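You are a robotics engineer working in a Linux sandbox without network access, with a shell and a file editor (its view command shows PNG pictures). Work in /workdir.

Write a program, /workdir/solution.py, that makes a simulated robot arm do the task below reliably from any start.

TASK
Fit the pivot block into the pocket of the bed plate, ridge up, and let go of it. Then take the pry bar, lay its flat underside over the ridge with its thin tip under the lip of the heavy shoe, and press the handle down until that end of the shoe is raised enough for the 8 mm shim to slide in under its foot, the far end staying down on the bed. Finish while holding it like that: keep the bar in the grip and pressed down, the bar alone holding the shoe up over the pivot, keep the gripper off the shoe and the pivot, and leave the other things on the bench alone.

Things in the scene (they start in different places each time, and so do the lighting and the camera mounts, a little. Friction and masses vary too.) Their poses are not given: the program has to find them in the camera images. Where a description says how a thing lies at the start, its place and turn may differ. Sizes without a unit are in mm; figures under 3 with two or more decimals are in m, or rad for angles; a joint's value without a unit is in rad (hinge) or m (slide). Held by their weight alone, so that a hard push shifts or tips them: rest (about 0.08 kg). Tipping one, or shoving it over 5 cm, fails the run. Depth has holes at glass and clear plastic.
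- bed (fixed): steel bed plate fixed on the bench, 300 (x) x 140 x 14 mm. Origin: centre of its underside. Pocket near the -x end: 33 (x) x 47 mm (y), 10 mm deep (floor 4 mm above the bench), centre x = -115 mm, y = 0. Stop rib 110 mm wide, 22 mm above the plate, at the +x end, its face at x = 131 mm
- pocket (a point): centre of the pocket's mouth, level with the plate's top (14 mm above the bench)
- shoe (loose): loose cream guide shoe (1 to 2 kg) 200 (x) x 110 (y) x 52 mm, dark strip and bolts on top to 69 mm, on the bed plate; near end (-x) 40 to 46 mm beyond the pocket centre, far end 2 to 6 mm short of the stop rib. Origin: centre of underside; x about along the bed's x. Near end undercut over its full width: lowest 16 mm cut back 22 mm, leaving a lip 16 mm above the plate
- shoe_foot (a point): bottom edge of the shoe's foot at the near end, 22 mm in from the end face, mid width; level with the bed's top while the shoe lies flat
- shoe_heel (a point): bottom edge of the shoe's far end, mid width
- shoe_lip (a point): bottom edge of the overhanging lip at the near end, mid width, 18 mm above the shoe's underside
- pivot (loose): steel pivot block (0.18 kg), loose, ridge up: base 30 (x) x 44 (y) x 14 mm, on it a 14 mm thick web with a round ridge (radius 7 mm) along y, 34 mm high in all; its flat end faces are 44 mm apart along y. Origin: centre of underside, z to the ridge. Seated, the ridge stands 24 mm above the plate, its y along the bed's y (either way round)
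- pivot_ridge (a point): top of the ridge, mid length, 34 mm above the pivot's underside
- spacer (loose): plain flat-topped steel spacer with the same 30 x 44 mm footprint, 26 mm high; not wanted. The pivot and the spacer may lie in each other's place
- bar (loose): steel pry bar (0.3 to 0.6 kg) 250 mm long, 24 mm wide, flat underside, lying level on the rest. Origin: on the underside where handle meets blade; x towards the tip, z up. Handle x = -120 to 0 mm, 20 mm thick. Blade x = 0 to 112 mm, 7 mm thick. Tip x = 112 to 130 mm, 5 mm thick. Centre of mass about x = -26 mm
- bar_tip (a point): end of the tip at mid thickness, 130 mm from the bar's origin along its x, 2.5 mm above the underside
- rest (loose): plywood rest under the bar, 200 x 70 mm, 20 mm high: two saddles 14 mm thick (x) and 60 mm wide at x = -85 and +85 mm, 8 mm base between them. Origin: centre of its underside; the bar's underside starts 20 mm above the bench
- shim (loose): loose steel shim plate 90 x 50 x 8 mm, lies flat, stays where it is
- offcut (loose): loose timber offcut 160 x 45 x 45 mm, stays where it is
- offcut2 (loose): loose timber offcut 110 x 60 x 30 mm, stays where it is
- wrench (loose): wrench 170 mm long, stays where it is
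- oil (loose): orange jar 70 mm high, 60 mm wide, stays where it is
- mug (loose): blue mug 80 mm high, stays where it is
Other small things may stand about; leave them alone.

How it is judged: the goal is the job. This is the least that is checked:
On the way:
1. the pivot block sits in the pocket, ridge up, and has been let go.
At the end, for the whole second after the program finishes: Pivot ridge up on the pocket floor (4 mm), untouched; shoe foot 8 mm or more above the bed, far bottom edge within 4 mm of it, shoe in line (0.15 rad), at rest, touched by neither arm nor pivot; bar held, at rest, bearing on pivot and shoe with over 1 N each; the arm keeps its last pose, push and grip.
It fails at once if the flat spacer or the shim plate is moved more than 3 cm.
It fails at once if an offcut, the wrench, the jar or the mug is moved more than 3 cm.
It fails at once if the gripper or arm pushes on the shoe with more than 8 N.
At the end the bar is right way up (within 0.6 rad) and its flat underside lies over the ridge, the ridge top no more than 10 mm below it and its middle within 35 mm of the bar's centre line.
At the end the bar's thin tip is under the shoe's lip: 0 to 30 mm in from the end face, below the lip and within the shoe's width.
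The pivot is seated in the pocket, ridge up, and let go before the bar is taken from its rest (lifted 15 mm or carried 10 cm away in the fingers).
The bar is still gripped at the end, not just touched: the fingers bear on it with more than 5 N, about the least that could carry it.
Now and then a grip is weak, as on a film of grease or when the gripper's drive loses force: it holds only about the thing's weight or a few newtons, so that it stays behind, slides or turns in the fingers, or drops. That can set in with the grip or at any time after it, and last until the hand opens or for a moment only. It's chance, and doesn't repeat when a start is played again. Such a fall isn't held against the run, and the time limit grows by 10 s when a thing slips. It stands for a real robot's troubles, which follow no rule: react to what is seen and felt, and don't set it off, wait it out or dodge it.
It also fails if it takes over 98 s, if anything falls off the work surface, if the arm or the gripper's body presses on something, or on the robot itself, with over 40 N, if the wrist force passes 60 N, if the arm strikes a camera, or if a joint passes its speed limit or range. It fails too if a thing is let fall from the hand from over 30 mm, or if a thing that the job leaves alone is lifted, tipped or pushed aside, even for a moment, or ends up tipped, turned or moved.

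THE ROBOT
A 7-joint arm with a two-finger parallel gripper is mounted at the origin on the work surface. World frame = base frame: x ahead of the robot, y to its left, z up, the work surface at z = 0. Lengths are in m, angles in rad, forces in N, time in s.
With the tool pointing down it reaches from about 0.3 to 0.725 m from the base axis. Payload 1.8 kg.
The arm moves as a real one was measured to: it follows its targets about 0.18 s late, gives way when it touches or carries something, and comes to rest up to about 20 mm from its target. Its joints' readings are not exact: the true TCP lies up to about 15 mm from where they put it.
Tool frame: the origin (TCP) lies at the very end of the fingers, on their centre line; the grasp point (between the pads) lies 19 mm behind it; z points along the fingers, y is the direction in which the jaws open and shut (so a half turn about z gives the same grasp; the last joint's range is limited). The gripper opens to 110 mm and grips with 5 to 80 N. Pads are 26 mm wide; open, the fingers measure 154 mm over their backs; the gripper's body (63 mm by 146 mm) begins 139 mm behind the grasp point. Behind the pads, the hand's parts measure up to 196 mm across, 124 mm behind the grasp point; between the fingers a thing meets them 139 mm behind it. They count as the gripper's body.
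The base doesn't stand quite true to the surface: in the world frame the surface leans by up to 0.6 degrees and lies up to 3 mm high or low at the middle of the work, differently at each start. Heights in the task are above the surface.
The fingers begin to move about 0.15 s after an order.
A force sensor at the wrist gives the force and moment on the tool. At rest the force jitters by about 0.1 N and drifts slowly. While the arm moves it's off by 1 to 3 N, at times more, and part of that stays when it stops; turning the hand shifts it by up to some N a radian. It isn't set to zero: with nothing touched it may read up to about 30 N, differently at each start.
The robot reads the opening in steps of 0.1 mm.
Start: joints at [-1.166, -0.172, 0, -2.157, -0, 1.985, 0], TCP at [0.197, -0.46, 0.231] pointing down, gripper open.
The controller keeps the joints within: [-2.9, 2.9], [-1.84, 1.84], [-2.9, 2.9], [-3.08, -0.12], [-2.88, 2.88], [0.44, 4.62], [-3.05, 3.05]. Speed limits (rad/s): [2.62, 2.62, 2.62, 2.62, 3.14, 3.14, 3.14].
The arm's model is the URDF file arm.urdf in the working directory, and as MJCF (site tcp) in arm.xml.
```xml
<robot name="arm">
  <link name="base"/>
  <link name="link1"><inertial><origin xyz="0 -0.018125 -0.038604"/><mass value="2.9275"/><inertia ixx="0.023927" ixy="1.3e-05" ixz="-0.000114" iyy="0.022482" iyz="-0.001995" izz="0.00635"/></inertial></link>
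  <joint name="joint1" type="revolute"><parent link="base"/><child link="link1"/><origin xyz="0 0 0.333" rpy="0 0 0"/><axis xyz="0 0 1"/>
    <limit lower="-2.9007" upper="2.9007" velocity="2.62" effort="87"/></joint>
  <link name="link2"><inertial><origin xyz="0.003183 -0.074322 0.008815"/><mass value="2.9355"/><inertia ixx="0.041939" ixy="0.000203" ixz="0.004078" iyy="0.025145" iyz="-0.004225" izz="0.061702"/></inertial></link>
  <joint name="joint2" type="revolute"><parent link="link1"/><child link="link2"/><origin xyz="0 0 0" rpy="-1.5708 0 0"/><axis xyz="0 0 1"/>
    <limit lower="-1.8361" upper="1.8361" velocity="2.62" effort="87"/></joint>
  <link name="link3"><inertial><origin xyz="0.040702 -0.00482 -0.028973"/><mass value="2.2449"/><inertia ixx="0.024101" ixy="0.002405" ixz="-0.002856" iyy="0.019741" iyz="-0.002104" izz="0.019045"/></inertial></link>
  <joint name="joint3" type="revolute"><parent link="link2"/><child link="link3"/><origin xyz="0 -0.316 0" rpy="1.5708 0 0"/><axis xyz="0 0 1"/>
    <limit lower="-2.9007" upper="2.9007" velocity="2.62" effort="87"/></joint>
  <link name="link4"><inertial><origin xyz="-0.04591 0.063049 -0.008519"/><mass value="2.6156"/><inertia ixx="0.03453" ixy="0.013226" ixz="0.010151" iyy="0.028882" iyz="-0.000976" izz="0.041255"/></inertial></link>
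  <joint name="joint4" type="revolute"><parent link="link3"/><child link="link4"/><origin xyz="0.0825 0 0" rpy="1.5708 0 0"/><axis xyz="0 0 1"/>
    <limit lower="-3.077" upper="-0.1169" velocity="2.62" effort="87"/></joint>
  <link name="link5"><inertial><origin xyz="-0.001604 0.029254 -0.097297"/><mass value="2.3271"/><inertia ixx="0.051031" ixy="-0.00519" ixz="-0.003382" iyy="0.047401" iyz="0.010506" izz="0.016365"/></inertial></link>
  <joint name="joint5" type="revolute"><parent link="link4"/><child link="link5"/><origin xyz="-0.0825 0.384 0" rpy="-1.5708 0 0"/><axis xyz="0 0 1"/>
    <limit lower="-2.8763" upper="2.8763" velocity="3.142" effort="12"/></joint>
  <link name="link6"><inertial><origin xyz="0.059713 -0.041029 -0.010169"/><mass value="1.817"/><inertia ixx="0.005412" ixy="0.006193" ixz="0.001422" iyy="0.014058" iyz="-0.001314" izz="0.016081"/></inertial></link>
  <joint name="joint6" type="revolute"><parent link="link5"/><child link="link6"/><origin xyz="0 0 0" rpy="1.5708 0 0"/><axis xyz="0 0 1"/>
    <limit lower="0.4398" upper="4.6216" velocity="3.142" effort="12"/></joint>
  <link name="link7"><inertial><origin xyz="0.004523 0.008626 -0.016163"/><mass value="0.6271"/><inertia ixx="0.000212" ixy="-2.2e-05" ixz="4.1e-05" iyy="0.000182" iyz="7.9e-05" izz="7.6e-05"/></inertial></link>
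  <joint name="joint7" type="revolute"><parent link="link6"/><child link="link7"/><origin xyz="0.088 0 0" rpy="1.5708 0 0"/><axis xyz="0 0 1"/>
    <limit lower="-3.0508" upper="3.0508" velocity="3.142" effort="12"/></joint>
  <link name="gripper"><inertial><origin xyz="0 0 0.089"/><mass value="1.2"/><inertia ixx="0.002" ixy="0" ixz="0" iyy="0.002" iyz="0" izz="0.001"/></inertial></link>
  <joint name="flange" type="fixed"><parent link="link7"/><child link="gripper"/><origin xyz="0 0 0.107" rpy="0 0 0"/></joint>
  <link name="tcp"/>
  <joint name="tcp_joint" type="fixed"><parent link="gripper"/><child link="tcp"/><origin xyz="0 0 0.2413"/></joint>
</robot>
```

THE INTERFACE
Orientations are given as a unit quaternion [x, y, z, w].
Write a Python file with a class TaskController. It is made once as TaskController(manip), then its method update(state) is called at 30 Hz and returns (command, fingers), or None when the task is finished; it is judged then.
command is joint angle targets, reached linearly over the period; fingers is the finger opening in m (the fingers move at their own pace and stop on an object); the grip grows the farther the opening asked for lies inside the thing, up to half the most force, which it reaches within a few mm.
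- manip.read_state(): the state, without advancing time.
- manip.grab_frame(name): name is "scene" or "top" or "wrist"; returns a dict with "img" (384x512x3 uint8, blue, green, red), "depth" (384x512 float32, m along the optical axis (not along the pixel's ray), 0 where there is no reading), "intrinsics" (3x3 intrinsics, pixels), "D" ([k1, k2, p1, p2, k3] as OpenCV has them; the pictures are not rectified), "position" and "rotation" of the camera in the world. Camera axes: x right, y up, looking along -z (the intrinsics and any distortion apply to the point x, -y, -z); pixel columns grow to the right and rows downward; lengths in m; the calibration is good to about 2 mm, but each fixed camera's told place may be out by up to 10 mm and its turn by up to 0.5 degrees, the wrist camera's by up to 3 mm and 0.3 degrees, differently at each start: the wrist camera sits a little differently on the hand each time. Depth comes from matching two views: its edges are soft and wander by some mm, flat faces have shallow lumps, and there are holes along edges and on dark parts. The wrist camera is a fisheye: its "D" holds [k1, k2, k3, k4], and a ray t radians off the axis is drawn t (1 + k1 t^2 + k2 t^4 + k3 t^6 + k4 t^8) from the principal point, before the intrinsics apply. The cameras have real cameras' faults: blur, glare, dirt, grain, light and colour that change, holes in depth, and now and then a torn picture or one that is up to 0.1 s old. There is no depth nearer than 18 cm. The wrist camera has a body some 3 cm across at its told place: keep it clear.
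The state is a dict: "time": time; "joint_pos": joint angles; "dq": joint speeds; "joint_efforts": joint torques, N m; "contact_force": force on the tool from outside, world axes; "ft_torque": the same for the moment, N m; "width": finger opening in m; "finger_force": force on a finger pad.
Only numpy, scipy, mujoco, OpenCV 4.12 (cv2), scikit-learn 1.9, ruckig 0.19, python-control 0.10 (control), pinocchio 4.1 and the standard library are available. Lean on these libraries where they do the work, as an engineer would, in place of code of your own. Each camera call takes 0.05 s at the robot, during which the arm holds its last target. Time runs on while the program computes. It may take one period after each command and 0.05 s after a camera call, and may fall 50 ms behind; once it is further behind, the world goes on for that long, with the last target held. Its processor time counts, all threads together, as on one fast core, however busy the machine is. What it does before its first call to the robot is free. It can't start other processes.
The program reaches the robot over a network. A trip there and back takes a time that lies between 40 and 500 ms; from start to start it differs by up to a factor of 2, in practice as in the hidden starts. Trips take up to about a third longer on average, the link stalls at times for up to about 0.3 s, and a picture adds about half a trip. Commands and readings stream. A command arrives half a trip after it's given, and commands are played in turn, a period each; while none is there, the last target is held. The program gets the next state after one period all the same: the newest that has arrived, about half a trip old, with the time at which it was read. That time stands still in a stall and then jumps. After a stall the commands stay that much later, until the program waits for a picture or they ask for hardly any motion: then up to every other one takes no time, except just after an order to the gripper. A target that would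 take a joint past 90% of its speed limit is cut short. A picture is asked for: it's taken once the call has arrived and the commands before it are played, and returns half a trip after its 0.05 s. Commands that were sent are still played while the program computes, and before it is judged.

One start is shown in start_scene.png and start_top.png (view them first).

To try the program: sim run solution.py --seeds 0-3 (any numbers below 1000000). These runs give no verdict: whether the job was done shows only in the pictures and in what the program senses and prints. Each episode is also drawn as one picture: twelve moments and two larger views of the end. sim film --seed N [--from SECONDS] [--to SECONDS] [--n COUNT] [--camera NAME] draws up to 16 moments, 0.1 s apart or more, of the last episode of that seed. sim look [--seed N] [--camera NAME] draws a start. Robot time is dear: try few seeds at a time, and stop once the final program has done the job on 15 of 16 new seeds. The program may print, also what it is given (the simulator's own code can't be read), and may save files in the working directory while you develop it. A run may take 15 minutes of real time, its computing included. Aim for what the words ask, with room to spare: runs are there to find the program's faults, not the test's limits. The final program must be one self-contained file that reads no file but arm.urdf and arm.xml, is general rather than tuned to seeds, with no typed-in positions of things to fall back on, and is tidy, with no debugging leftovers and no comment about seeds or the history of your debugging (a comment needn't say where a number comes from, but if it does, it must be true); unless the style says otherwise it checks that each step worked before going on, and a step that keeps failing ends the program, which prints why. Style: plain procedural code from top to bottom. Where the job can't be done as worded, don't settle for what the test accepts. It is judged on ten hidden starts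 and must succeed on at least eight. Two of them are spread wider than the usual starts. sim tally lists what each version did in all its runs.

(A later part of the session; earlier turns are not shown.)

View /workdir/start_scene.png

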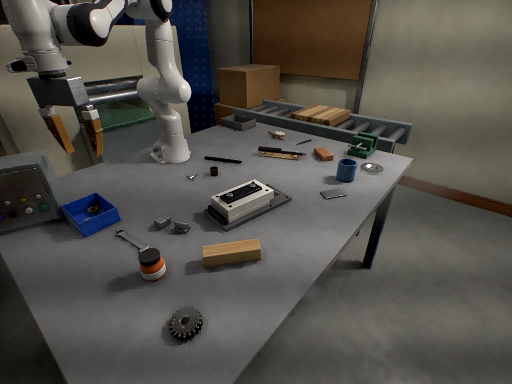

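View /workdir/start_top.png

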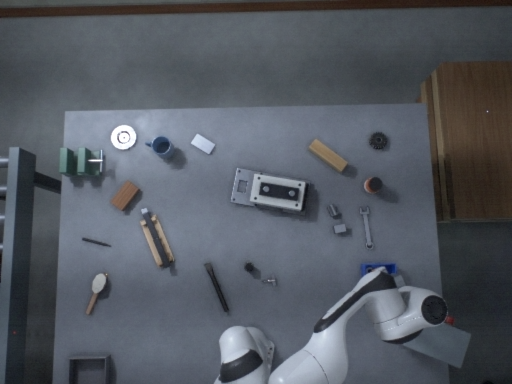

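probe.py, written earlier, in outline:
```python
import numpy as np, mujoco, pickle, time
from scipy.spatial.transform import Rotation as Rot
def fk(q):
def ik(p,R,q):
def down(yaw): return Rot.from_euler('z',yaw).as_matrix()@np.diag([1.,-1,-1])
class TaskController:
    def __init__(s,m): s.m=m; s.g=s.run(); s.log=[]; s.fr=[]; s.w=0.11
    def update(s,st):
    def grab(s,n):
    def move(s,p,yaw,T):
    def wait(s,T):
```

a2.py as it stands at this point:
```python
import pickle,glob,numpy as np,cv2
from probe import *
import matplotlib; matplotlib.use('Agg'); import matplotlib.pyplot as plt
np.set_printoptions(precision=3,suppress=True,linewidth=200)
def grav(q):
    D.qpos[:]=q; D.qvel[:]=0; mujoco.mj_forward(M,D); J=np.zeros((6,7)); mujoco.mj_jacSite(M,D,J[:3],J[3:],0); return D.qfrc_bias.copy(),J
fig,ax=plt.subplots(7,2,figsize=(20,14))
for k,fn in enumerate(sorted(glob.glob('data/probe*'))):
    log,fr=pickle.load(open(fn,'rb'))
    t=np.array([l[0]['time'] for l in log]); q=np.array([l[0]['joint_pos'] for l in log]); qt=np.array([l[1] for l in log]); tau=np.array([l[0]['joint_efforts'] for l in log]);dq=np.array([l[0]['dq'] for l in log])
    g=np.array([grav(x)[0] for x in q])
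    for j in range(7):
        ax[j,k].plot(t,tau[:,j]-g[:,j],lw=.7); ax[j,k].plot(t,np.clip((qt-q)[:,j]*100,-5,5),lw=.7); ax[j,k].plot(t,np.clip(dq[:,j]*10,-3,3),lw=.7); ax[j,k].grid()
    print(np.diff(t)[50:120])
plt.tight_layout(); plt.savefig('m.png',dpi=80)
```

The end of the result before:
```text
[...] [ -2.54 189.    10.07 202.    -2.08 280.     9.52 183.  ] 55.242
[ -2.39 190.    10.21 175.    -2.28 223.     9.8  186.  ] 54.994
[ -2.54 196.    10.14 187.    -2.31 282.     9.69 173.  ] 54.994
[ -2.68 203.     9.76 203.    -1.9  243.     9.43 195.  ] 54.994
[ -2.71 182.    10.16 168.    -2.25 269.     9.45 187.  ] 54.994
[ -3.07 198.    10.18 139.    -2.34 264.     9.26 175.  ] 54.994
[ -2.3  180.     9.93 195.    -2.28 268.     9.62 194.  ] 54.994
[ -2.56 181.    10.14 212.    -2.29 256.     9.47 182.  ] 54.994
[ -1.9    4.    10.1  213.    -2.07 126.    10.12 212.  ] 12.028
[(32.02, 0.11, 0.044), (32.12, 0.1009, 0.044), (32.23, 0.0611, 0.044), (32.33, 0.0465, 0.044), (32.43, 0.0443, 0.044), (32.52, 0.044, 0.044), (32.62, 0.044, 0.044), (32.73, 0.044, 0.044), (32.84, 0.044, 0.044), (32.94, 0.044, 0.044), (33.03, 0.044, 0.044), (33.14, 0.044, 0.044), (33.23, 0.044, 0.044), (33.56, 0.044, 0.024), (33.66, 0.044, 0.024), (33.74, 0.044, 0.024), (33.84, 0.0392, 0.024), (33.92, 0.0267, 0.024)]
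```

```bash
cd /workdir; cat > head.py <<'E'
"""Seat the pivot block in the bed's pocket, then lever the shoe up with the pry bar.

The top camera gives the rough layout. All fine measurements come from fitting models of
the parts to the wrist camera's depth, close to where they are needed. The arm is a soft
spring with dry friction, so its targets are offset by the torque each motion needs, and
contacts are made by asking for a small force.

Poses are 4x4 matrices in the bench frame: the base frame, levelled and shifted at every
wrist picture so that the bench under the hand is the plane z = 0.
"""
from types import SimpleNamespace

import cv2
import mujoco
import numpy as np
from scipy import ndimage
from scipy.interpolate import PchipInterpolator
from scipy.optimize import least_squares
from scipy.spatial.transform import Rotation
from sklearn.linear_model import RANSACRegressor

RATE = 30
MM = 0.001
DEG = np.pi / 180

# The arm's servo: springs and dampers at the joints and at the flange.
JOINT_SPRING = np.diag([40, 30, 50, 25, 35, 25, 10.0])
FLANGE_SPRING = np.diag([400, 400, 400, 15, 15, 15.0])
JOINT_DAMPER = np.diag([4, 6, 5, 5, 3, 2, 1.0])
FLANGE_DAMPER = np.diag([37, 37, 37, 2, 2, 2.0])
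FRICTION = np.array([0.8, 0.95, 0.9, 0.7, 0.9, 0.74, 0.33])
SAG_TORQUE = np.array([0, -1.85, 0, 0.93, 0.2, 0.15, 0])

# The parts, in their own frames. Boxes are (x0, x1, half width in y, z0, z1[, centre y]) in mm.
SHAPES = {
    "bed": [(-150, 150, 70, 0, 4), (-150, -131.5, 70, 4, 14), (-98.5, 150, 70, 4, 14),
            (-131.5, -98.5, 23.25, 4, 14, 46.75), (-131.5, -98.5, 23.25, 4, 14, -46.75),
            (131, 145, 55, 14, 36)],
    "shoe": [(-78, 100, 55, 0, 16), (-100, 100, 55, 16, 52), (-70, 70, 22, 52, 60)],
    "pivot": [(-15, 15, 22, 0, 14), (-7, 7, 22, 14, 27)],
    "spacer": [(-15, 15, 22, 0, 26)],
    "bar": [(-120, 0, 12, 0, 20), (0, 112, 12, 0, 7), (112, 130, 12, 0, 5)],
    "rest": [(-100, 100, 35, 0, 8), (-92, -78, 30, 8, 20), (78, 92, 30, 8, 20)],
}
RIDGE_RADIUS = 7 * MM
RIDGE_AXIS_Z = 27 * MM
POCKET_X = -115 * MM
POCKET_FLOOR = 4 * MM
PLATE_TOP = 14 * MM
SHOE_X = 28 * MM
REST_TOP = 20 * MM
TIP_X = 130 * MM


class Failure(Exception):
    """A step cannot be done; the message says why."""


# ---------------------------------------------------------------- poses

def pose(x=0.0, y=0.0, z=0.0, yaw=0.0, pitch=0.0, roll=0.0):
    """A pose from a position and turns about z, y, x; a positive pitch dips the x axis."""
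    T = np.eye(4)
    T[:3, :3] = Rotation.from_euler("ZYX", [yaw, pitch, roll]).as_matrix()
    T[:3, 3] = x, y, z
    return T


def coords(T):
    """The six numbers that pose() takes."""
    return np.r_[T[:3, 3], Rotation.from_matrix(T[:3, :3]).as_euler("ZYX")]


def apply(T, points):
    return np.asarray(points) @ T[:3, :3].T + T[:3, 3]


def wrap(angle):
    return (angle + np.pi) % (2 * np.pi) - np.pi


inv = np.linalg.inv
DOWN = pose(roll=np.pi)


# ---------------------------------------------------------------- models of the parts

def build_parts():
    """A MuJoCo model of the bench and the parts, used only to cast rays."""
    spec = mujoco.MjSpec()
    spec.worldbody.add_geom(type=mujoco.mjtGeom.mjGEOM_PLANE, size=[0, 0, 1])
    for name, boxes in SHAPES.items():
        body = spec.worldbody.add_body(name=name, mocap=True)
        for x0, x1, half, z0, z1, *y in boxes:
            body.add_geom(type=mujoco.mjtGeom.mjGEOM_BOX,
                          pos=np.array([(x0 + x1) / 2, sum(y), (z0 + z1) / 2]) * MM,
                          size=np.array([(x1 - x0) / 2, half, (z1 - z0) / 2]) * MM)
    spec.body("pivot").add_geom(type=mujoco.mjtGeom.mjGEOM_CYLINDER, pos=[0, 0, RIDGE_AXIS_Z],
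                                size=[RIDGE_RADIUS, 22 * MM, 0], quat=[1, 1, 0, 0])
    model = spec.compile()
    return model, mujoco.MjData(model)


PARTS, PARTS_DATA = build_parts()


def cast(layout, eye, rays):
    """Distance along each ray to the parts in layout (name: pose), and the part it hits."""
    PARTS_DATA.mocap_pos[:] = 0, 0, -100
    for name, T in layout.items():
        i = PARTS.body(name).mocapid[0]
        PARTS_DATA.mocap_pos[i] = T[:3, 3]
        mujoco.mju_mat2Quat(PARTS_DATA.mocap_quat[i], T[:3, :3].ravel())
    mujoco.mj_kinematics(PARTS, PARTS_DATA)
    count = rays.size // 3
    geom, distance = np.zeros(count, np.int32), np.zeros(count)
    mujoco.mj_multiRay(PARTS, PARTS_DATA, eye, rays.ravel(), None, True, -1, geom, distance, None, count, 20.0)
    return distance.reshape(rays.shape[:-1]), PARTS.geom_bodyid[geom].reshape(rays.shape[:-1])


def model_heights(layout, xy):
    """Height of the parts in layout over each bench point, as seen from far above."""
    eye = np.r_[xy.reshape(-1, 2).mean(0), 10.0]
    rays = np.concatenate([xy, np.zeros_like(xy[..., :1])], -1) - eye
    return (1 - cast(layout, eye, rays)[0]) * eye[2]


# ---------------------------------------------------------------- pictures

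RAY_CACHE = {}


def camera_points(name, frame):
    """The frame's depth as points in the camera's axes, and the rays at unit depth."""
    if name not in RAY_CACHE:
        rows, cols = np.indices(frame["depth"].shape)
        pixels = np.stack([cols, rows], -1).reshape(-1, 1, 2).astype(float)
        undistort = cv2.fisheye.undistortPoints if name == "wrist" else cv2.undistortPoints
        flat = undistort(pixels, np.array(frame["intrinsics"]), np.array(frame["D"])).reshape(*rows.shape, 2)
        RAY_CACHE[name] = np.dstack([flat[..., 0], -flat[..., 1], -np.ones(rows.shape)])
    return RAY_CACHE[name] * frame["depth"][..., None], RAY_CACHE[name]


def camera_pose(frame):
    T = np.eye(4)
    T[:3, :3] = Rotation.from_quat(frame["rotation"]).as_matrix()
    T[:3, 3] = frame["position"]
    return T


def levelling(points, centre, tolerance):
    """The turn about centre and the lift that bring the bench among points to z = 0."""
    near = points[(np.abs(points[:, 2]) < 0.04) & (np.linalg.norm(points[:, :2] - centre[:2], axis=1) < 0.45)]
    if len(near) < 2000:
        return None
    near = near[::len(near) // 2000] - centre
    plane = RANSACRegressor(residual_threshold=tolerance, max_trials=40, random_state=0)
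    plane = plane.fit(near[:, :2], near[:, 2]).estimator_
    for _ in range(2):
        on_plane = np.abs(plane.predict(near[:, :2]) - near[:, 2]) < tolerance
        plane.fit(near[on_plane, :2], near[on_plane, 2])
    if on_plane.mean() < 0.35 or np.hypot(*plane.coef_) > 4 * DEG:
        return None
    turn = Rotation.align_vectors([0, 0, 1], [*-plane.coef_, 1])[0].as_matrix()
    return turn, -plane.intercept_ - centre[2]


def levelled(T, turn, lift):
    """A pose turned about its own origin and lifted."""
    T = T.copy()
    T[:3, :3] = turn @ T[:3, :3]
    T[2, 3] += lift
    return T


def hand_mask(frame, mount, width):
    """The wrist picture's pixels that the fingers or the gripper's body may cover."""
    mask = np.zeros(frame["depth"].shape, np.uint8)
    outlines = [[(x, y, -0.158) for x in (-0.034, 0.034) for y in np.linspace(-0.08, 0.08, 9)]]
    for side in (-1, 1):
        outlines.append([(x, side * (width / 2 + y), -back) for back in np.linspace(-0.002, 0.14, 8)
                         for x in (-0.014, 0.014) for y in (-0.0015, 0.006 + 0.45 * back)])
    for outline in outlines:
        seen = apply(inv(mount), outline) * [1, -1, -1]
        pixels = cv2.fisheye.projectPoints(seen[None], np.zeros(3), np.zeros(3),
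                                           np.array(frame["intrinsics"]), np.array(frame["D"]))[0]
        cv2.fillConvexPoly(mask, cv2.convexHull(pixels.round().astype(np.int32)), 1)
    return mask > 0


def finger_offset(frame, mount, width):
    """Where along the tool's y the wrist camera sees the middle of the open fingers, or None."""
    points = apply(mount, camera_points("wrist", frame)[0][frame["depth"] > 0])
    pads = points[(np.abs(points[:, 2] + 0.03) < 0.015) & (np.abs(points[:, 0]) < 0.006), 1]
    faces = [pads[np.abs(pads - side * width / 2) < 0.008] for side in (-1, 1)]
    if min(map(len, faces)) < 40:
        return None
    return (np.median(faces[0]) + np.median(faces[1])) / 2


def wrist_view(frame, tool, mount, width):
    """A wrist frame taken at the given tool pose, in the bench frame; None if no bench is seen."""
    points, rays = camera_points("wrist", frame)
    valid = (frame["depth"] > 0) & ~hand_mask(frame, mount, width)
    level = levelling(apply(tool @ mount, points[valid][::7]), tool[:3, 3], 1.5 * MM)
    if level is None:
        return None
    tool = levelled(tool, *level)
    camera = tool @ mount
    return SimpleNamespace(tool=tool, level=level, eye=camera[:3, 3], rays=rays @ camera[:3, :3].T,
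                           depth=frame["depth"], valid=valid, points=apply(camera, points[valid]), cell=2 * MM)


def top_view(frames):
    """The top frames' points over the robot's side of the bench, in the bench frame."""
    points = np.vstack([apply(camera_pose(f), camera_points("top", f)[0][f["depth"] > 0]) for f in frames])
    points = points[(points[:, 0] > 0.15) & (np.hypot(points[:, 0], points[:, 1]) < 0.95) & (points[:, 2] > -0.04)]
    centre = np.array([0.5, 0, 0])
    level = levelling(points, centre, 8 * MM)
    if level is None:
        raise Failure("the top camera does not show the bench")
    return SimpleNamespace(points=(points - centre) @ level[0].T + centre + [0, 0, level[1]], cell=4 * MM)


# ---------------------------------------------------------------- finding parts

def grid(centre, cells, cell):
    """Bench points on a square grid of 2 * cells + 1 a side."""
    steps = np.arange(-cells, cells + 1) * cell
    return np.stack(np.meshgrid(steps, steps, indexing="ij"), -1) + centre


def height_map(view, centre, cells):
    """Mean height of the view's points in each cell of grid(), and which cells have any."""
    size = 2 * cells + 1
    index = np.round((view.points[:, :2] - centre) / view.cell).astype(int) + cells
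    inside = np.all((index >= 0) & (index < size), axis=1)
    flat = index[inside] @ [size, 1]
    count = np.bincount(flat, minlength=size * size).reshape(size, size)
    total = np.bincount(flat, view.points[inside, 2], size * size).reshape(size, size)
    return total / np.maximum(count, 1), count > 0


def search(view, group, centre, radius, yaws, count=1, ground=None):
    """The best places for a group of parts (name: pose) in the view's height map, as (cost, pose).

    The cost is 0 for a perfect match and 1 for bare bench. The parts in ground count as bench.
    """
    half = int(max(np.abs(T[0, 3]) + np.abs(np.array(SHAPES[n][0][:3])).max() * MM for n, T in group.items())
               * 1.15 / view.cell + 0.02 / view.cell)
    reach = int(radius / view.cell)
    heights, seen = height_map(view, centre, half + reach)
    if ground:
        heights = heights - model_heights(ground, grid(centre, half + reach, view.cell))
    shape = model_heights(group, grid(np.zeros(2), half, view.cell)).astype(np.float32)
    margin = ndimage.binary_dilation(shape > MM, iterations=int(0.012 / view.cell)).astype(np.float32)
    shape = cv2.GaussianBlur(shape, (0, 0), 0.9)
    heights = (np.clip(heights, -0.005, shape.max() + 0.015) * seen).astype(np.float32)
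    costs = []
    for yaw in yaws:
        turn = cv2.getRotationMatrix2D((half, half), yaw / DEG, 1)
        model, weight = (cv2.warpAffine(a, turn, shape.shape) for a in (shape, margin))
        terms = ((heights ** 2, weight), (heights, -2 * model), ((0.35 + 0.65 * seen).astype(np.float32), model ** 2))
        costs.append(sum(cv2.matchTemplate(a, b, cv2.TM_CCORR) for a, b in terms) / np.sum(model ** 2))
    best_yaw, cost = np.argmin(costs, 0), np.min(costs, 0)
    places = grid(centre, reach, view.cell)
    found = []
    for _ in range(count):
        at = np.unravel_index(np.argmin(cost), cost.shape)
        found.append((cost[at], pose(*places[at], 0, yaws[best_yaw[at]])))
        cost[np.linalg.norm(places - places[at], axis=-1) < 0.035] = np.inf
    return found


def refine(view, layout_of, names, leeway):
    """Fit layout_of(p) to the view's depth around the named parts, starting from p = 0.

    leeway is how far each parameter may plausibly move. Returns the layout and the share of
    the named parts' pixels that agree with it (0 if hardly any are in view).
    """
    leeway = np.array(leeway, float)
    p = np.zeros(len(leeway))
    ids = [PARTS.body(name).id for name in names]
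    rough = np.isin(cast(layout_of(p), view.eye, view.rays[::4, ::4])[1], ids)
    if np.sum(rough & view.valid[::4, ::4]) < 8:
        return layout_of(p), 0.0
    area = np.kron(ndimage.binary_dilation(rough, iterations=4), np.ones((4, 4), bool)) & view.valid
    fine = max(1, int(np.sqrt(area.sum() / 2500)))
    for stride, blur, step, rounds in ((fine + 1, 4.0, 0.3, 5), (fine, 1.5, 0.12, 4)):
        rows, cols = ndimage.find_objects(area.astype(int))[0]
        window = np.s_[rows.start:rows.stop:stride, cols.start:cols.stop:stride]
        used = area[window]
        rays, depth = view.rays[window][used], view.depth[window][used]
        weight = cv2.GaussianBlur(used.astype(float), (0, 0), blur / stride)[used]
        image = np.zeros(used.shape)

        def misfit(p):
            image[used] = np.clip(cast(layout_of(p), view.eye, rays)[0] - depth, -0.03, 0.03)
            return np.r_[cv2.GaussianBlur(image, (0, 0), blur / stride)[used] / weight / MM, p / leeway]

        def slope(p):
            return np.transpose([(misfit(p + d) - misfit(p - d)) / (2 * d.sum()) for d in np.diag(leeway * step)])

        start = p
        p = start + least_squares(lambda d: misfit(start + d), np.zeros(len(p)), lambda d: slope(start + d),
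                                  loss="cauchy", f_scale=1.5 * blur, x_scale=leeway, max_nfev=rounds).x
    distance, hit = cast(layout_of(p), view.eye, rays)
    agree = np.abs(distance - depth)[np.isin(hit, ids)] < 3 * MM
    return layout_of(p), float(np.mean(agree)) if len(agree) > 30 else 0.0
E
cat > t1.py <<'E'
exec(open('head.py').read())
import pickle,glob,time
from probe import fk
np.set_printoptions(precision=4,suppress=True,linewidth=200)
def toolof(f):
    p,R=fk(f['st']['joint_pos']);T=np.eye(4);T[:3,:3]=R;T[:3,3]=p;return T
def resid(v,lay):
    d=cast(lay,v.eye,v.rays)[0]-v.depth
    im=cv2.applyColorMap(np.clip(d*127/.01+128,0,255).astype('u1'),cv2.COLORMAP_TURBO); im[~v.valid]=0; return im
ims=[]
for fn in sorted(glob.glob('data/probe*')):
    log,fr=pickle.load(open(fn,'rb'))
    t=time.process_time()
    top=top_view(fr[:2]); c=np.array([.5,0])
    print('t',time.process_time()-t)
    G={'bed':pose(),'shoe':pose(SHOE_X,0,PLATE_TOP)}
    bed=search(top,G,c,.35,np.arange(0,360,8)*DEG,2);print('t',time.process_time()-t)
    bar=search(top,{'bar':pose(z=.02),'rest':pose()},c,.45,np.arange(0,360,6)*DEG,2);print('t',time.process_time()-t)
    piv=search(top,{'pivot':pose()},c,.45,np.arange(0,180,30)*DEG,5);print('t',time.process_time()-t)
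    for l in bed,bar,piv: print([(round(float(c),2),coords(T)[[0,1,3]]) for c,T in l])
    W=[f for f in fr if f['name']=='wrist']
    for i,f in enumerate(W[1:15]):
        tool=toolof(f); mount=inv(tool)@camera_pose(f); mount[1,3]-=finger_offset(f,mount,.11)
        t=time.process_time();v=wrist_view(f,tool,mount,.11); t1=time.process_time()
        lay={}
        if i<4:
            for n in 'pivot','spacer':
                r=search(v,{n:pose()},tool[:2,3],.25,np.arange(0,180,15)*DEG,2); T=r[0][1]
                l,s=refine(v,lambda p:{n:T@pose(p[0],p[1],0,p[2])},[n],[.005,.005,.2]); lay.update(l); print(i,n,[round(float(x[0]),2) for x in r],coords(T),coords(l[n]),s)
        if 2<=i<10:
            c0,T=search(v,G,bed[0][1][:2,3],.03,coords(bed[0][1])[3]+np.arange(-8,9,2)*DEG)[0]
            l,s=refine(v,lambda p:{'bed':T@pose(p[0],p[1],0,p[2]),'shoe':T@pose(SHOE_X+p[3],p[4],PLATE_TOP,p[5])},['bed','shoe'],[.005,.005,.04]*2); lay.update(l); print(i,'bed',c0,coords(l['bed']@pose(POCKET_X)),coords(inv(l['bed'])@l['shoe']),s)
        if i>=10:
            c0,T=search(v,{'bar':pose(z=.02),'rest':pose()},bar[0][1][:2,3],.03,coords(bar[0][1])[3]+np.arange(-8,9,2)*DEG)[0]
            l,s=refine(v,lambda p:{'bar':T@pose(p[0],p[1],.02,p[2]),'rest':T@pose(p[3],p[4],0,p[5])},['bar','rest'],[.005,.005,.04]*2); lay.update(l); print(i,'bar',c0,coords(l['bar']),coords(inv(l['rest'])@l['bar']),s)
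        print('   time',round(t1-t,3),round(time.process_time()-t1,3))
        if i in (2,6,12): ims.append(resid(v,lay))
cv2.imwrite('m.png',cv2.resize(np.vstack([np.hstack(ims[:3]),np.hstack(ims[3:])]),None,fx=1.25,fy=1.25,interpolation=0))
E
OMP_NUM_THREADS=1 OPENBLAS_NUM_THREADS=1 python t1.py
```

View /workdir/m.png

```text
t 0.06784943099999996
t 0.3034129419999999
t 0.5986182349999999
t 0.6290244159999999
[(0.04, array([ 0.656 , -0.032 , -1.8151])), (0.05, array([ 0.64  , -0.092 ,  1.2566]))]
[(0.13, array([ 0.544 ,  0.296 , -0.5236])), (0.22, array([ 0.576 ,  0.276 , -0.5236]))]
[(0.12, array([ 0.44  , -0.304 ,  0.5236])), (0.25, array([ 0.584 , -0.296 ,  1.5708])), (0.35, array([ 0.12  , -0.328 ,  2.0944])), (0.35, array([ 0.116 , -0.412 ,  1.0472])), (0.35, array([ 0.116 , -0.448 ,  1.0472]))]
0 pivot [0.03, 0.19] [ 0.5703 -0.3119  0.      1.8326  0.      0.    ] [ 0.5695 -0.311   0.      1.8536  0.      0.    ] 0.7314606741573034
0 spacer [0.06, 0.11] [ 0.4283 -0.3219  0.      0.2618  0.      0.    ] [ 0.4282 -0.321   0.      0.3351  0.      0.    ] 0.8109820485744457
   time 0.03 0.239
1 pivot [0.02, 0.2] [ 0.5703 -0.3119  0.      1.8326  0.      0.    ] [ 0.5694 -0.3112  0.      1.8297  0.      0.    ] 0.6879910213243546
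1 spacer [0.06, 0.12] [ 0.4283 -0.3219  0.      0.2618  0.      0.    ] [ 0.4285 -0.3211  0.      0.3347  0.      0.    ] 0.8294736842105264
   time 0.034 0.203
2 pivot [0.02, 0.22] [ 0.5734 -0.3094  0.      1.8326  0.      0.    ] [ 0.572  -0.309   0.      1.8322  0.      0.    ] 0.8099337748344371
2 spacer [0.11, 0.18] [ 0.5734 -0.3094  0.      1.8326  0.      0.    ] [ 0.5723 -0.3084  0.      1.6532  0.      0.    ] 0.1100244498777506
2 bed 0.18323584 [ 0.6721  0.064   0.     -1.8157  0.      0.    ] [ 0.0282  0.0017  0.014  -0.011   0.      0.    ] 0.8185556412233359
   time 0.025 0.396
3 pivot [0.02, 0.21] [ 0.5734 -0.3094  0.      1.8326  0.      0.    ] [ 0.5714 -0.3088  0.      1.8435  0.      0.    ] 0.7952286282306164
3 spacer [0.11, 0.18] [ 0.5734 -0.3094  0.      1.8326  0.      0.    ] [ 0.5717 -0.3091  0.      1.8277  0.      0.    ] 0.1264437689969605
3 bed 0.18443872 [ 0.6723  0.0641  0.     -1.8161  0.      0.    ] [ 0.0285  0.0018  0.014  -0.0133  0.      0.    ] 0.8125323666494044
   time 0.025 0.402
4 bed 0.06588293 [ 0.6763  0.064   0.     -1.8226  0.      0.    ] [ 0.0285  0.0018  0.014  -0.0138  0.      0.    ] 0.8128321943811693
   time 0.025 0.192
5 bed 0.067229934 [ 0.676   0.0648  0.     -1.8211  0.      0.    ] [ 0.0293  0.002   0.014  -0.0177  0.      0.    ] 0.8072976054732041
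   time 0.028 0.155
6 bed 0.14269438 [ 0.6804  0.07    0.     -1.817   0.      0.    ] [ 0.0298  0.002   0.014  -0.0145  0.      0.    ] 0.8792048929663608
   time 0.027 0.148
7 bed 0.142156 [ 0.6802  0.0695  0.     -1.8147  0.      0.    ] [ 0.0274  0.0015  0.014  -0.0203  0.      0.    ] 0.8865030674846626
   time 0.027 0.212
8 bed 0.223208 [ 0.6812  0.0701  0.     -1.8225  0.      0.    ] [ 0.0281  0.0023  0.014  -0.0133  0.      0.    ] 0.899749373433584
   time 0.027 0.163
9 bed 0.222793 [ 0.6811  0.0701  0.     -1.82    0.      0.    ] [ 0.0284  0.0024  0.014  -0.0086  0.      0.    ] 0.898
   time 0.03 0.193
10 bar 0.05715761 [ 0.5337  0.2874  0.02   -0.5506  0.      0.    ] [ 0.0006  0.0046  0.02   -0.0151  0.      0.    ] 0.8631134969325154
   time 0.03 0.116
11 bar 0.05977791 [ 0.5339  0.2873  0.02   -0.5459  0.      0.    ] [ 0.0005  0.0046  0.02   -0.0154  0.      0.    ] 0.8623076923076923
   time 0.032 0.114
12 bar 0.053756677 [ 0.5339  0.2888  0.02   -0.5373  0.      0.    ] [ 0.0007  0.0049  0.02   -0.0064  0.      0.    ] 0.8980070339976554
   time 0.027 0.134
13 bar 0.054713696 [ 0.5338  0.289   0.02   -0.5395  0.      0.    ] [ 0.0003  0.0049  0.02   -0.009   0.      0.    ] 0.8963093145869947
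   time 0.024 0.11
t 0.06833238699999988
t 0.3401687099999995
t 0.6457838449999995
t 0.6754650029999993
[(0.04, array([ 0.52  , -0.112 , -1.2566])), (0.04, array([ 0.536 , -0.172 ,  1.8151]))]
[(0.11, array([0.472 , 0.276 , 0.2094])), (0.23, array([0.508 , 0.28  , 0.2094]))]
[(0.16, array([ 0.388 , -0.308 ,  1.5708])), (0.24, array([ 0.58 , -0.332,  0.   ])), (0.26, array([0.168 , 0.124 , 2.0944])), (0.35, array([ 0.116 , -0.296 ,  1.5708])), (0.35, array([ 0.116 , -0.236 ,  1.5708]))]
0 pivot [0.21, 0.29] [ 0.5883 -0.3619  0.      0.      0.      0.    ] [ 0.5888 -0.3608  0.     -0.1917  0.      0.    ] 0.1368653421633554
0 spacer [0.07, 0.29] [ 0.5883 -0.3619  0.      0.      0.      0.    ] [ 0.5881 -0.361   0.     -0.0875  0.      0.    ] 0.8298086606243706
   time 0.021 0.208
1 pivot [0.25, 0.28] [ 0.5883 -0.3619  0.      0.      0.      0.    ] [ 0.5877 -0.3611  0.     -0.0601  0.      0.    ] 0.12840043525571274
1 spacer [0.08, 0.29] [ 0.5883 -0.3619  0.      0.      0.      0.    ] [ 0.5877 -0.3614  0.     -0.1202  0.      0.    ] 0.875
   time 0.032 0.194
2 pivot [0.23, 0.35] [ 0.5894 -0.3614  0.      0.      0.      0.    ] [ 0.5892 -0.3602  0.     -0.0923  0.      0.    ] 0.19986850756081526
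2 spacer [0.08, 0.35] [ 0.5894 -0.3614  0.      0.      0.      0.    ] [ 0.5892 -0.3603  0.     -0.0793  0.      0.    ] 0.8738151658767772
2 bed 0.031998094 [ 0.4953 -0.0313  0.     -1.2972  0.      0.    ] [ 0.0269 -0.0007  0.014  -0.0078  0.      0.    ] 0.7932141219624026
   time 0.022 0.334
3 pivot [0.23, 0.34] [ 0.5894 -0.3614  0.      0.      0.      0.    ] [ 0.5903 -0.36    0.     -0.0509  0.      0.    ] 0.145778364116095
3 spacer [0.08, 0.35] [ 0.5894 -0.3614  0.      0.      0.      0.    ] [ 0.5892 -0.3602  0.     -0.0834  0.      0.    ] 0.9011904761904762
3 bed 0.031971082 [ 0.4955 -0.0311  0.     -1.298   0.      0.    ] [ 0.0273 -0.0008  0.014  -0.0083  0.      0.    ] 0.7927886809675947
   time 0.023 0.375
4 bed 0.046853818 [ 0.5004 -0.0287  0.     -1.2985  0.      0.    ] [ 0.0277 -0.0006  0.014  -0.0106  0.      0.    ] 0.8387331634510375
   time 0.027 0.188
5 bed 0.04136809 [ 0.5003 -0.0289  0.     -1.299   0.      0.    ] [ 0.0277 -0.0006  0.014  -0.0143  0.      0.    ] 0.830930064888248
   time 0.033 0.213
6 bed 0.31520784 [ 0.5042 -0.0257  0.     -1.3074  0.      0.    ] [0.027  0.     0.014  0.0115 0.     0.    ] 0.9335868929198362
   time 0.029 0.203
7 bed 0.3153097 [ 0.504  -0.0258  0.     -1.2945  0.      0.    ] [ 0.0271 -0.0018  0.014  -0.0065  0.      0.    ] 0.9359953024075162
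   time 0.025 0.195
8 bed 0.3466365 [ 0.5051 -0.0253  0.     -1.3211  0.      0.    ] [ 0.0253 -0.0092  0.014  -0.0752  0.      0.    ] 0.961914565105507
   time 0.029 0.155
9 bed 0.34662807 [ 0.5045 -0.0252  0.     -1.3163  0.      0.    ] [ 0.0251 -0.0112  0.014  -0.08    0.      0.    ] 0.9654104284976768
   time 0.026 0.153
10 bar 0.062457293 [0.4872 0.2484 0.02   0.1823 0.     0.    ] [-0.0016  0.      0.02    0.0274  0.      0.    ] 0.8566221142162819
   time 0.025 0.15
11 bar 0.06138973 [0.4883 0.2487 0.02   0.1805 0.     0.    ] [-0.0005  0.0001  0.02    0.021   0.      0.    ] 0.8654634946677605
   time 0.025 0.101
12 bar 0.06811052 [0.498  0.2516 0.02   0.1875 0.     0.    ] [0.0096 0.0004 0.02   0.0243 0.     0.    ] 0.8789372774582306
   time 0.03 0.184
13 bar 0.060325965 [0.4969 0.2514 0.02   0.1874 0.     0.    ] [0.0086 0.0002 0.02   0.024  0.     0.    ] 0.882607519610495
   time 0.025 0.167
```

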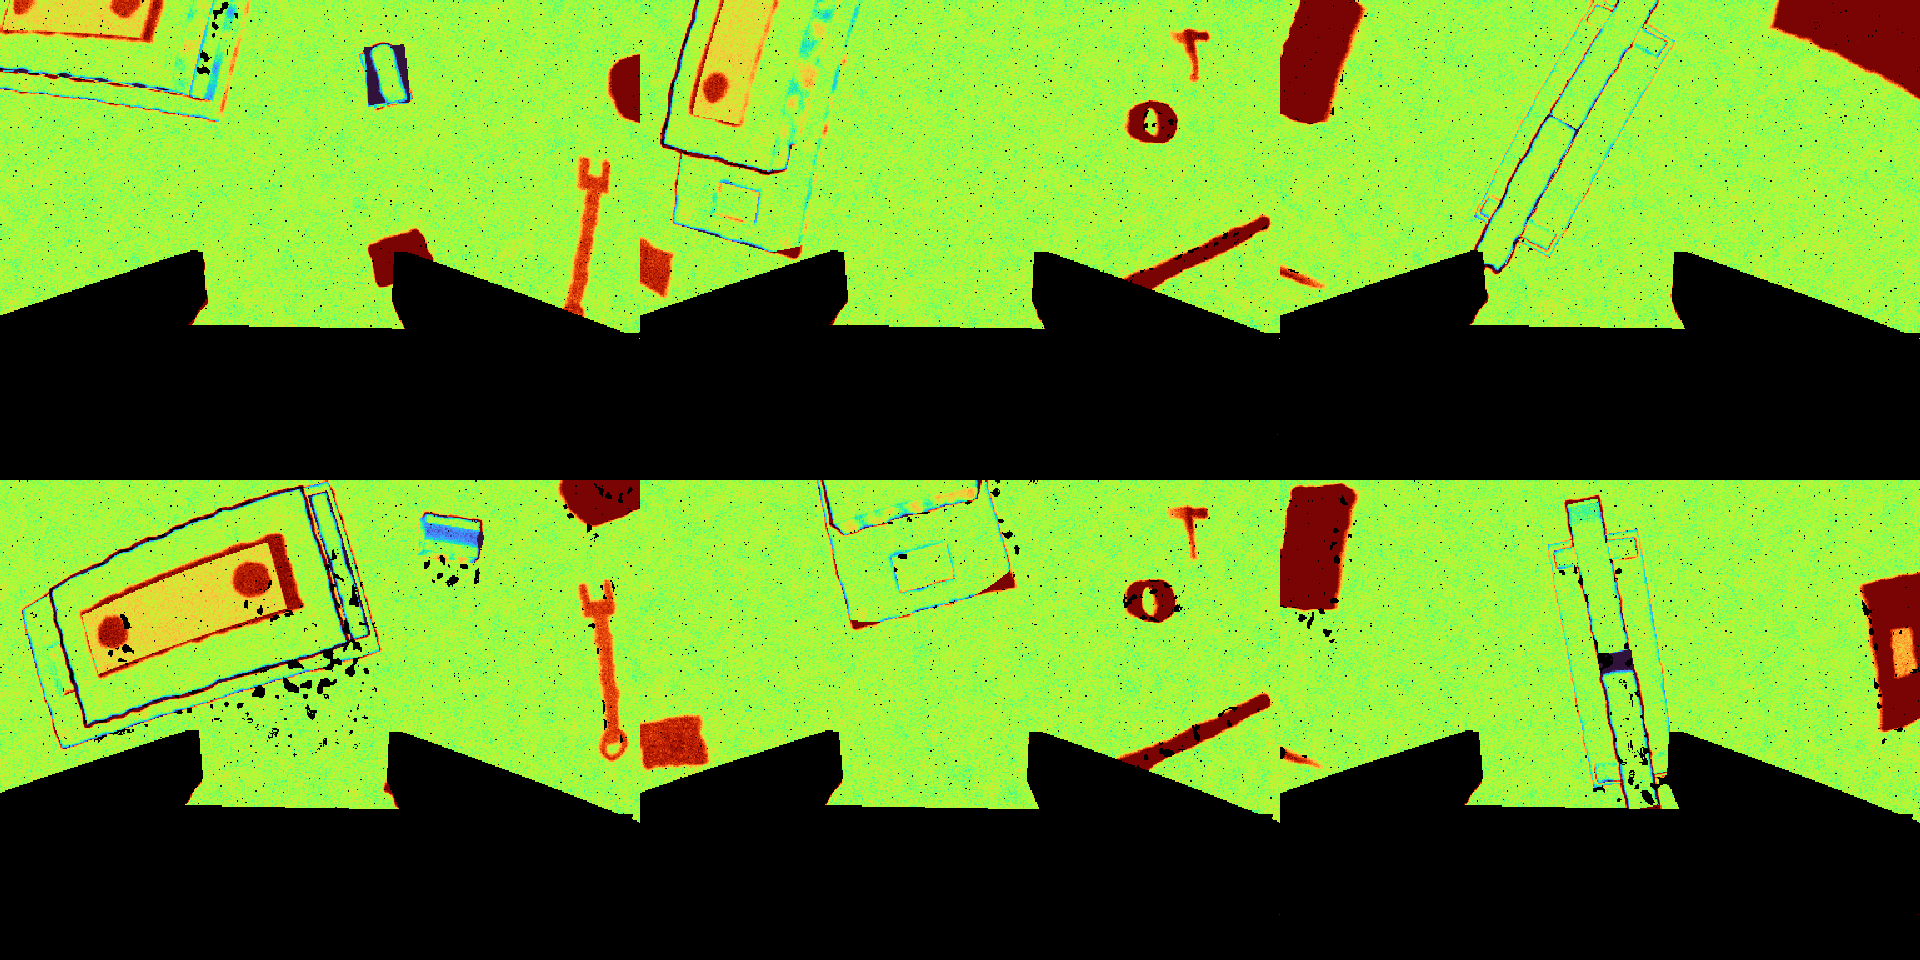

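```bash
cd /workdir; python - <<'E'
s=open('head.py').read()
s=s.replace('''            body.add_geom(type=mujoco.mjtGeom.mjGEOM_BOX,
                          pos=np.array([(x0 + x1) / 2, sum(y), (z0 + z1) / 2]) * MM,
                          size=np.array([(x1 - x0) / 2, half, (z1 - z0) / 2]) * MM)
    spec.body("pivot").add_geom(type=mujoco.mjtGeom.mjGEOM_CYLINDER, pos=[0, 0, RIDGE_AXIS_Z],
                                size=[RIDGE_RADIUS, 22 * MM, 0], quat=[1, 1, 0, 0])
''','''            piece = body.add_body(pos=np.array([(x0 + x1) / 2, sum(y), (z0 + z1) / 2]) * MM)
            piece.add_geom(type=mujoco.mjtGeom.mjGEOM_BOX, size=np.array([(x1 - x0) / 2, half, (z1 - z0) / 2]) * MM)
    ridge = spec.body("pivot").add_body(pos=[0, 0, RIDGE_AXIS_Z], quat=[1, 1, 0, 0])
    ridge.add_geom(type=mujoco.mjtGeom.mjGEOM_CYLINDER, size=[RIDGE_RADIUS, 22 * MM, 0])
''')
s=s.replace("PARTS.geom_bodyid[geom].reshape","PARTS.body_rootid[PARTS.geom_bodyid[geom]].reshape")
s=s.replace("used only to cast rays.","used only to cast rays.\n\n    Each piece has a body of its own, which keeps mj_multiRay's culling from clipping corners.\n    ")
s=s.replace("(-70, 70, 22, 52, 60)]","(-75, 75, 23, 52, 63),\n             (-60, -40, 10, 63, 69), (40, 60, 10, 63, 69)]")
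a=s.index("    outlines = [["); b=s.index("        seen = apply(inv(mount)")
s=s[:a]+'''    mask[BODY_ROW:] = 1
    for side in (-1, 1):
        outline = [(x, side * (width / 2 + y), -back) for back in np.linspace(-0.002, 0.12, 8)
                   for x in (-0.016, 0.014) for y in (-0.002, 0.006 + 0.45 * back)]
'''+s[b:]
s=s.replace("TIP_X = 130 * MM\n","TIP_X = 130 * MM\n\nBODY_ROW = 315  # the gripper's body fills the wrist picture below this row\n")
open('head.py','w').write(s)
E
sed -i "s/bed=search(top,G,c,.35,np.arange(0,360,8)\*DEG,2)/bed=search(top,{'bed':pose(-SHOE_X),'shoe':pose(z=PLATE_TOP)},c,.3,np.arange(0,360,6)*DEG,1); print([search(top,{'bed':pose(-SHOE_X),'shoe':pose(z=PLATE_TOP)},bed[0][1][:2,3],.02,[coords(bed[0][1])[3]+a])[0][0] for a in (0,np.pi)]); bed=[(bed[0][0],bed[0][1]@pose(-SHOE_X))]/; s/for n in 'pivot','spacer'/for n in 'spacer','pivot'/" t1.py
OMP_NUM_THREADS=1 OPENBLAS_NUM_THREADS=1 python t1.py | grep -v spacer
```

View /workdir/m.png

```text
t 0.09536503000000018
[np.float32(0.036304105), np.float32(0.04776164)]
t 0.5344638610000001
t 0.9196143940000001
t 0.959334584
[(0.04, array([ 0.6607, -0.0334, -1.885 ]))]
[(0.11, array([ 0.54  ,  0.296 , -0.5236])), (0.26, array([ 0.572 ,  0.28  , -0.5236]))]
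[(0.12, array([ 0.44  , -0.304 ,  0.5236])), (0.25, array([ 0.584 , -0.296 ,  1.5708])), (0.35, array([ 0.12  , -0.328 ,  2.0944])), (0.35, array([ 0.116 , -0.412 ,  1.0472])), (0.35, array([ 0.116 , -0.448 ,  1.0472]))]
0 pivot [0.03, 0.19] [ 0.5703 -0.3119  0.      1.8326  0.      0.    ] [ 0.5696 -0.3109  0.      1.8537  0.      0.    ] 0.7317620650953984
   time 0.032 0.265
1 pivot [0.02, 0.2] [ 0.5703 -0.3119  0.      1.8326  0.      0.    ] [ 0.5692 -0.3112  0.      1.8313  0.      0.    ] 0.6827354260089686
   time 0.031 0.269
2 pivot [0.02, 0.22] [ 0.5734 -0.3094  0.      1.8326  0.      0.    ] [ 0.5721 -0.309   0.      1.8331  0.      0.    ] 0.8119205298013245
2 bed 0.18016946 [ 0.672   0.064   0.     -1.8159  0.      0.    ] [ 0.0283  0.0019  0.014  -0.0118  0.      0.    ] 0.8631821675634127
   time 0.029 0.637
3 pivot [0.02, 0.21] [ 0.5734 -0.3094  0.      1.8326  0.      0.    ] [ 0.5715 -0.3088  0.      1.8435  0.      0.    ] 0.7937665782493368
3 bed 0.18101007 [ 0.6725  0.0639  0.     -1.8176  0.      0.    ] [ 0.0285  0.0017  0.014  -0.0121  0.      0.    ] 0.8618727366787378
   time 0.029 0.588
4 bed 0.063007236 [ 0.6766  0.0647  0.     -1.8243  0.      0.    ] [ 0.0298  0.0018  0.014  -0.0149  0.      0.    ] 0.8654793482379689
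   time 0.033 0.217
5 bed 0.0639743 [ 0.676   0.0643  0.     -1.8222  0.      0.    ] [ 0.0295  0.0019  0.014  -0.0176  0.      0.    ] 0.8671726755218216
   time 0.031 0.213
6 bed 0.14191826 [ 0.6803  0.0687  0.     -1.8166  0.      0.    ] [ 0.0271  0.0017  0.014  -0.0134  0.      0.    ] 0.9186090943828812
   time 0.03 0.275
7 bed 0.14164025 [ 0.6803  0.0688  0.     -1.8159  0.      0.    ] [ 0.0276  0.0015  0.014  -0.0183  0.      0.    ] 0.9192807957153787
   time 0.034 0.253
8 bed 0.22130047 [ 0.6811  0.0699  0.     -1.8216  0.      0.    ] [ 0.0281  0.0023  0.014  -0.0113  0.      0.    ] 0.9194430631526603
   time 0.031 0.205
9 bed 0.2207377 [ 0.6809  0.0694  0.     -1.8211  0.      0.    ] [ 0.0278  0.0026  0.014  -0.0041  0.      0.    ] 0.917910447761194
   time 0.029 0.197
10 bar 0.038347993 [ 0.5336  0.2875  0.02   -0.5484  0.      0.    ] [ 0.0006  0.0047  0.02   -0.0143  0.      0.    ] 0.8625468164794008
   time 0.043 0.205
11 bar 0.041045915 [ 0.5332  0.2876  0.02   -0.5455  0.      0.    ] [-0.0001  0.0048  0.02   -0.0116  0.      0.    ] 0.8645403377110694
   time 0.027 0.159
12 bar 0.05328962 [ 0.5337  0.2889  0.02   -0.5382  0.      0.    ] [ 0.0006  0.0049  0.02   -0.013   0.      0.    ] 0.8988830099941211
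   time 0.029 0.165
13 bar 0.05368916 [ 0.5334  0.2892  0.02   -0.5411  0.      0.    ] [ 0.      0.0048  0.02   -0.0124  0.      0.    ] 0.8991202346041056
   time 0.03 0.144
t 0.08258908400000031
[np.float32(0.027933903), np.float32(0.043757614)]
t 0.5861481210000008
t 0.98217628
t 1.0219585470000006
[(0.03, array([ 0.5222, -0.1126, -1.3614]))]
[(0.11, array([0.468 , 0.272 , 0.2094])), (0.28, array([0.504 , 0.28  , 0.2094]))]
[(0.16, array([ 0.388 , -0.308 ,  1.5708])), (0.24, array([ 0.58 , -0.332,  0.   ])), (0.26, array([0.168 , 0.124 , 2.0944])), (0.35, array([ 0.116 , -0.296 ,  1.5708])), (0.35, array([ 0.116 , -0.236 ,  1.5708]))]
0 pivot [0.21, 0.29] [ 0.5883 -0.3619  0.      0.      0.      0.    ] [ 0.589  -0.3608  0.     -0.0726  0.      0.    ] 0.12417582417582418
   time 0.038 0.263
1 pivot [0.24, 0.28] [ 0.5883 -0.3619  0.      0.      0.      0.    ] [ 0.5874 -0.3611  0.     -0.0689  0.      0.    ] 0.13572204125950055
   time 0.034 0.298
2 pivot [0.23, 0.35] [ 0.5894 -0.3614  0.      0.      0.      0.    ] [ 0.5891 -0.3602  0.     -0.0943  0.      0.    ] 0.20302233902759526
2 bed 0.029759975 [ 0.4971 -0.0308  0.     -1.3061  0.      0.    ] [ 0.0283 -0.0014  0.014   0.0015  0.      0.    ] 0.8639080459770115
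   time 0.031 0.582
3 pivot [0.23, 0.35] [ 0.5894 -0.3614  0.      0.      0.      0.    ] [ 0.5903 -0.36    0.     -0.0531  0.      0.    ] 0.1469225678358703
3 bed 0.029750291 [ 0.4973 -0.0306  0.     -1.3076  0.      0.    ] [ 0.0277 -0.0011  0.014  -0.0022  0.      0.    ] 0.8630952380952381
   time 0.036 0.52
4 bed 0.045290835 [ 0.5013 -0.0298  0.     -1.3016  0.      0.    ] [ 0.0267 -0.0006  0.014  -0.0082  0.      0.    ] 0.8820976491862568
   time 0.034 0.249
5 bed 0.039413206 [ 0.5014 -0.0297  0.     -1.3029  0.      0.    ] [ 0.0266 -0.0004  0.014  -0.0033  0.      0.    ] 0.8691287199713159
   time 0.033 0.206
6 bed 0.31573212 [ 0.5042 -0.0262  0.     -1.3012  0.      0.    ] [ 0.0265 -0.0005  0.014   0.0068  0.      0.    ] 0.9327418431597023
   time 0.035 0.278
7 bed 0.31573236 [ 0.5042 -0.0261  0.     -1.2923  0.      0.    ] [ 0.0266 -0.0024  0.014  -0.011   0.      0.    ] 0.9371231696813093
   time 0.038 0.241
8 bed 0.34554085 [ 0.5053 -0.0257  0.     -1.3108  0.      0.    ] [ 0.0296 -0.0015  0.014  -0.0157  0.      0.    ] 0.9648064353946707
   time 0.033 0.18
9 bed 0.3455198 [ 0.5046 -0.0255  0.     -1.3093  0.      0.    ] [ 0.0294 -0.0031  0.014  -0.0172  0.      0.    ] 0.9642857142857143
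   time 0.036 0.195
10 bar 0.039072834 [0.4859 0.2481 0.02   0.1821 0.     0.    ] [-0.0028  0.      0.02    0.0262  0.      0.    ] 0.8574775478328778
   time 0.037 0.189
11 bar 0.036123246 [0.4864 0.2484 0.02   0.1809 0.     0.    ] [-0.0025 -0.0001  0.02    0.0243  0.      0.    ] 0.8616600790513834
   time 0.038 0.211
12 bar 0.047058266 [0.4837 0.249  0.02   0.1883 0.     0.    ] [-0.0048 -0.0001  0.02    0.0277  0.      0.    ] 0.890832328106152
   time 0.036 0.168
13 bar 0.041334536 [0.4849 0.2492 0.02   0.1894 0.     0.    ] [-0.0038  0.0001  0.02    0.0207  0.      0.    ] 0.8922619047619048
   time 0.032 0.144
```

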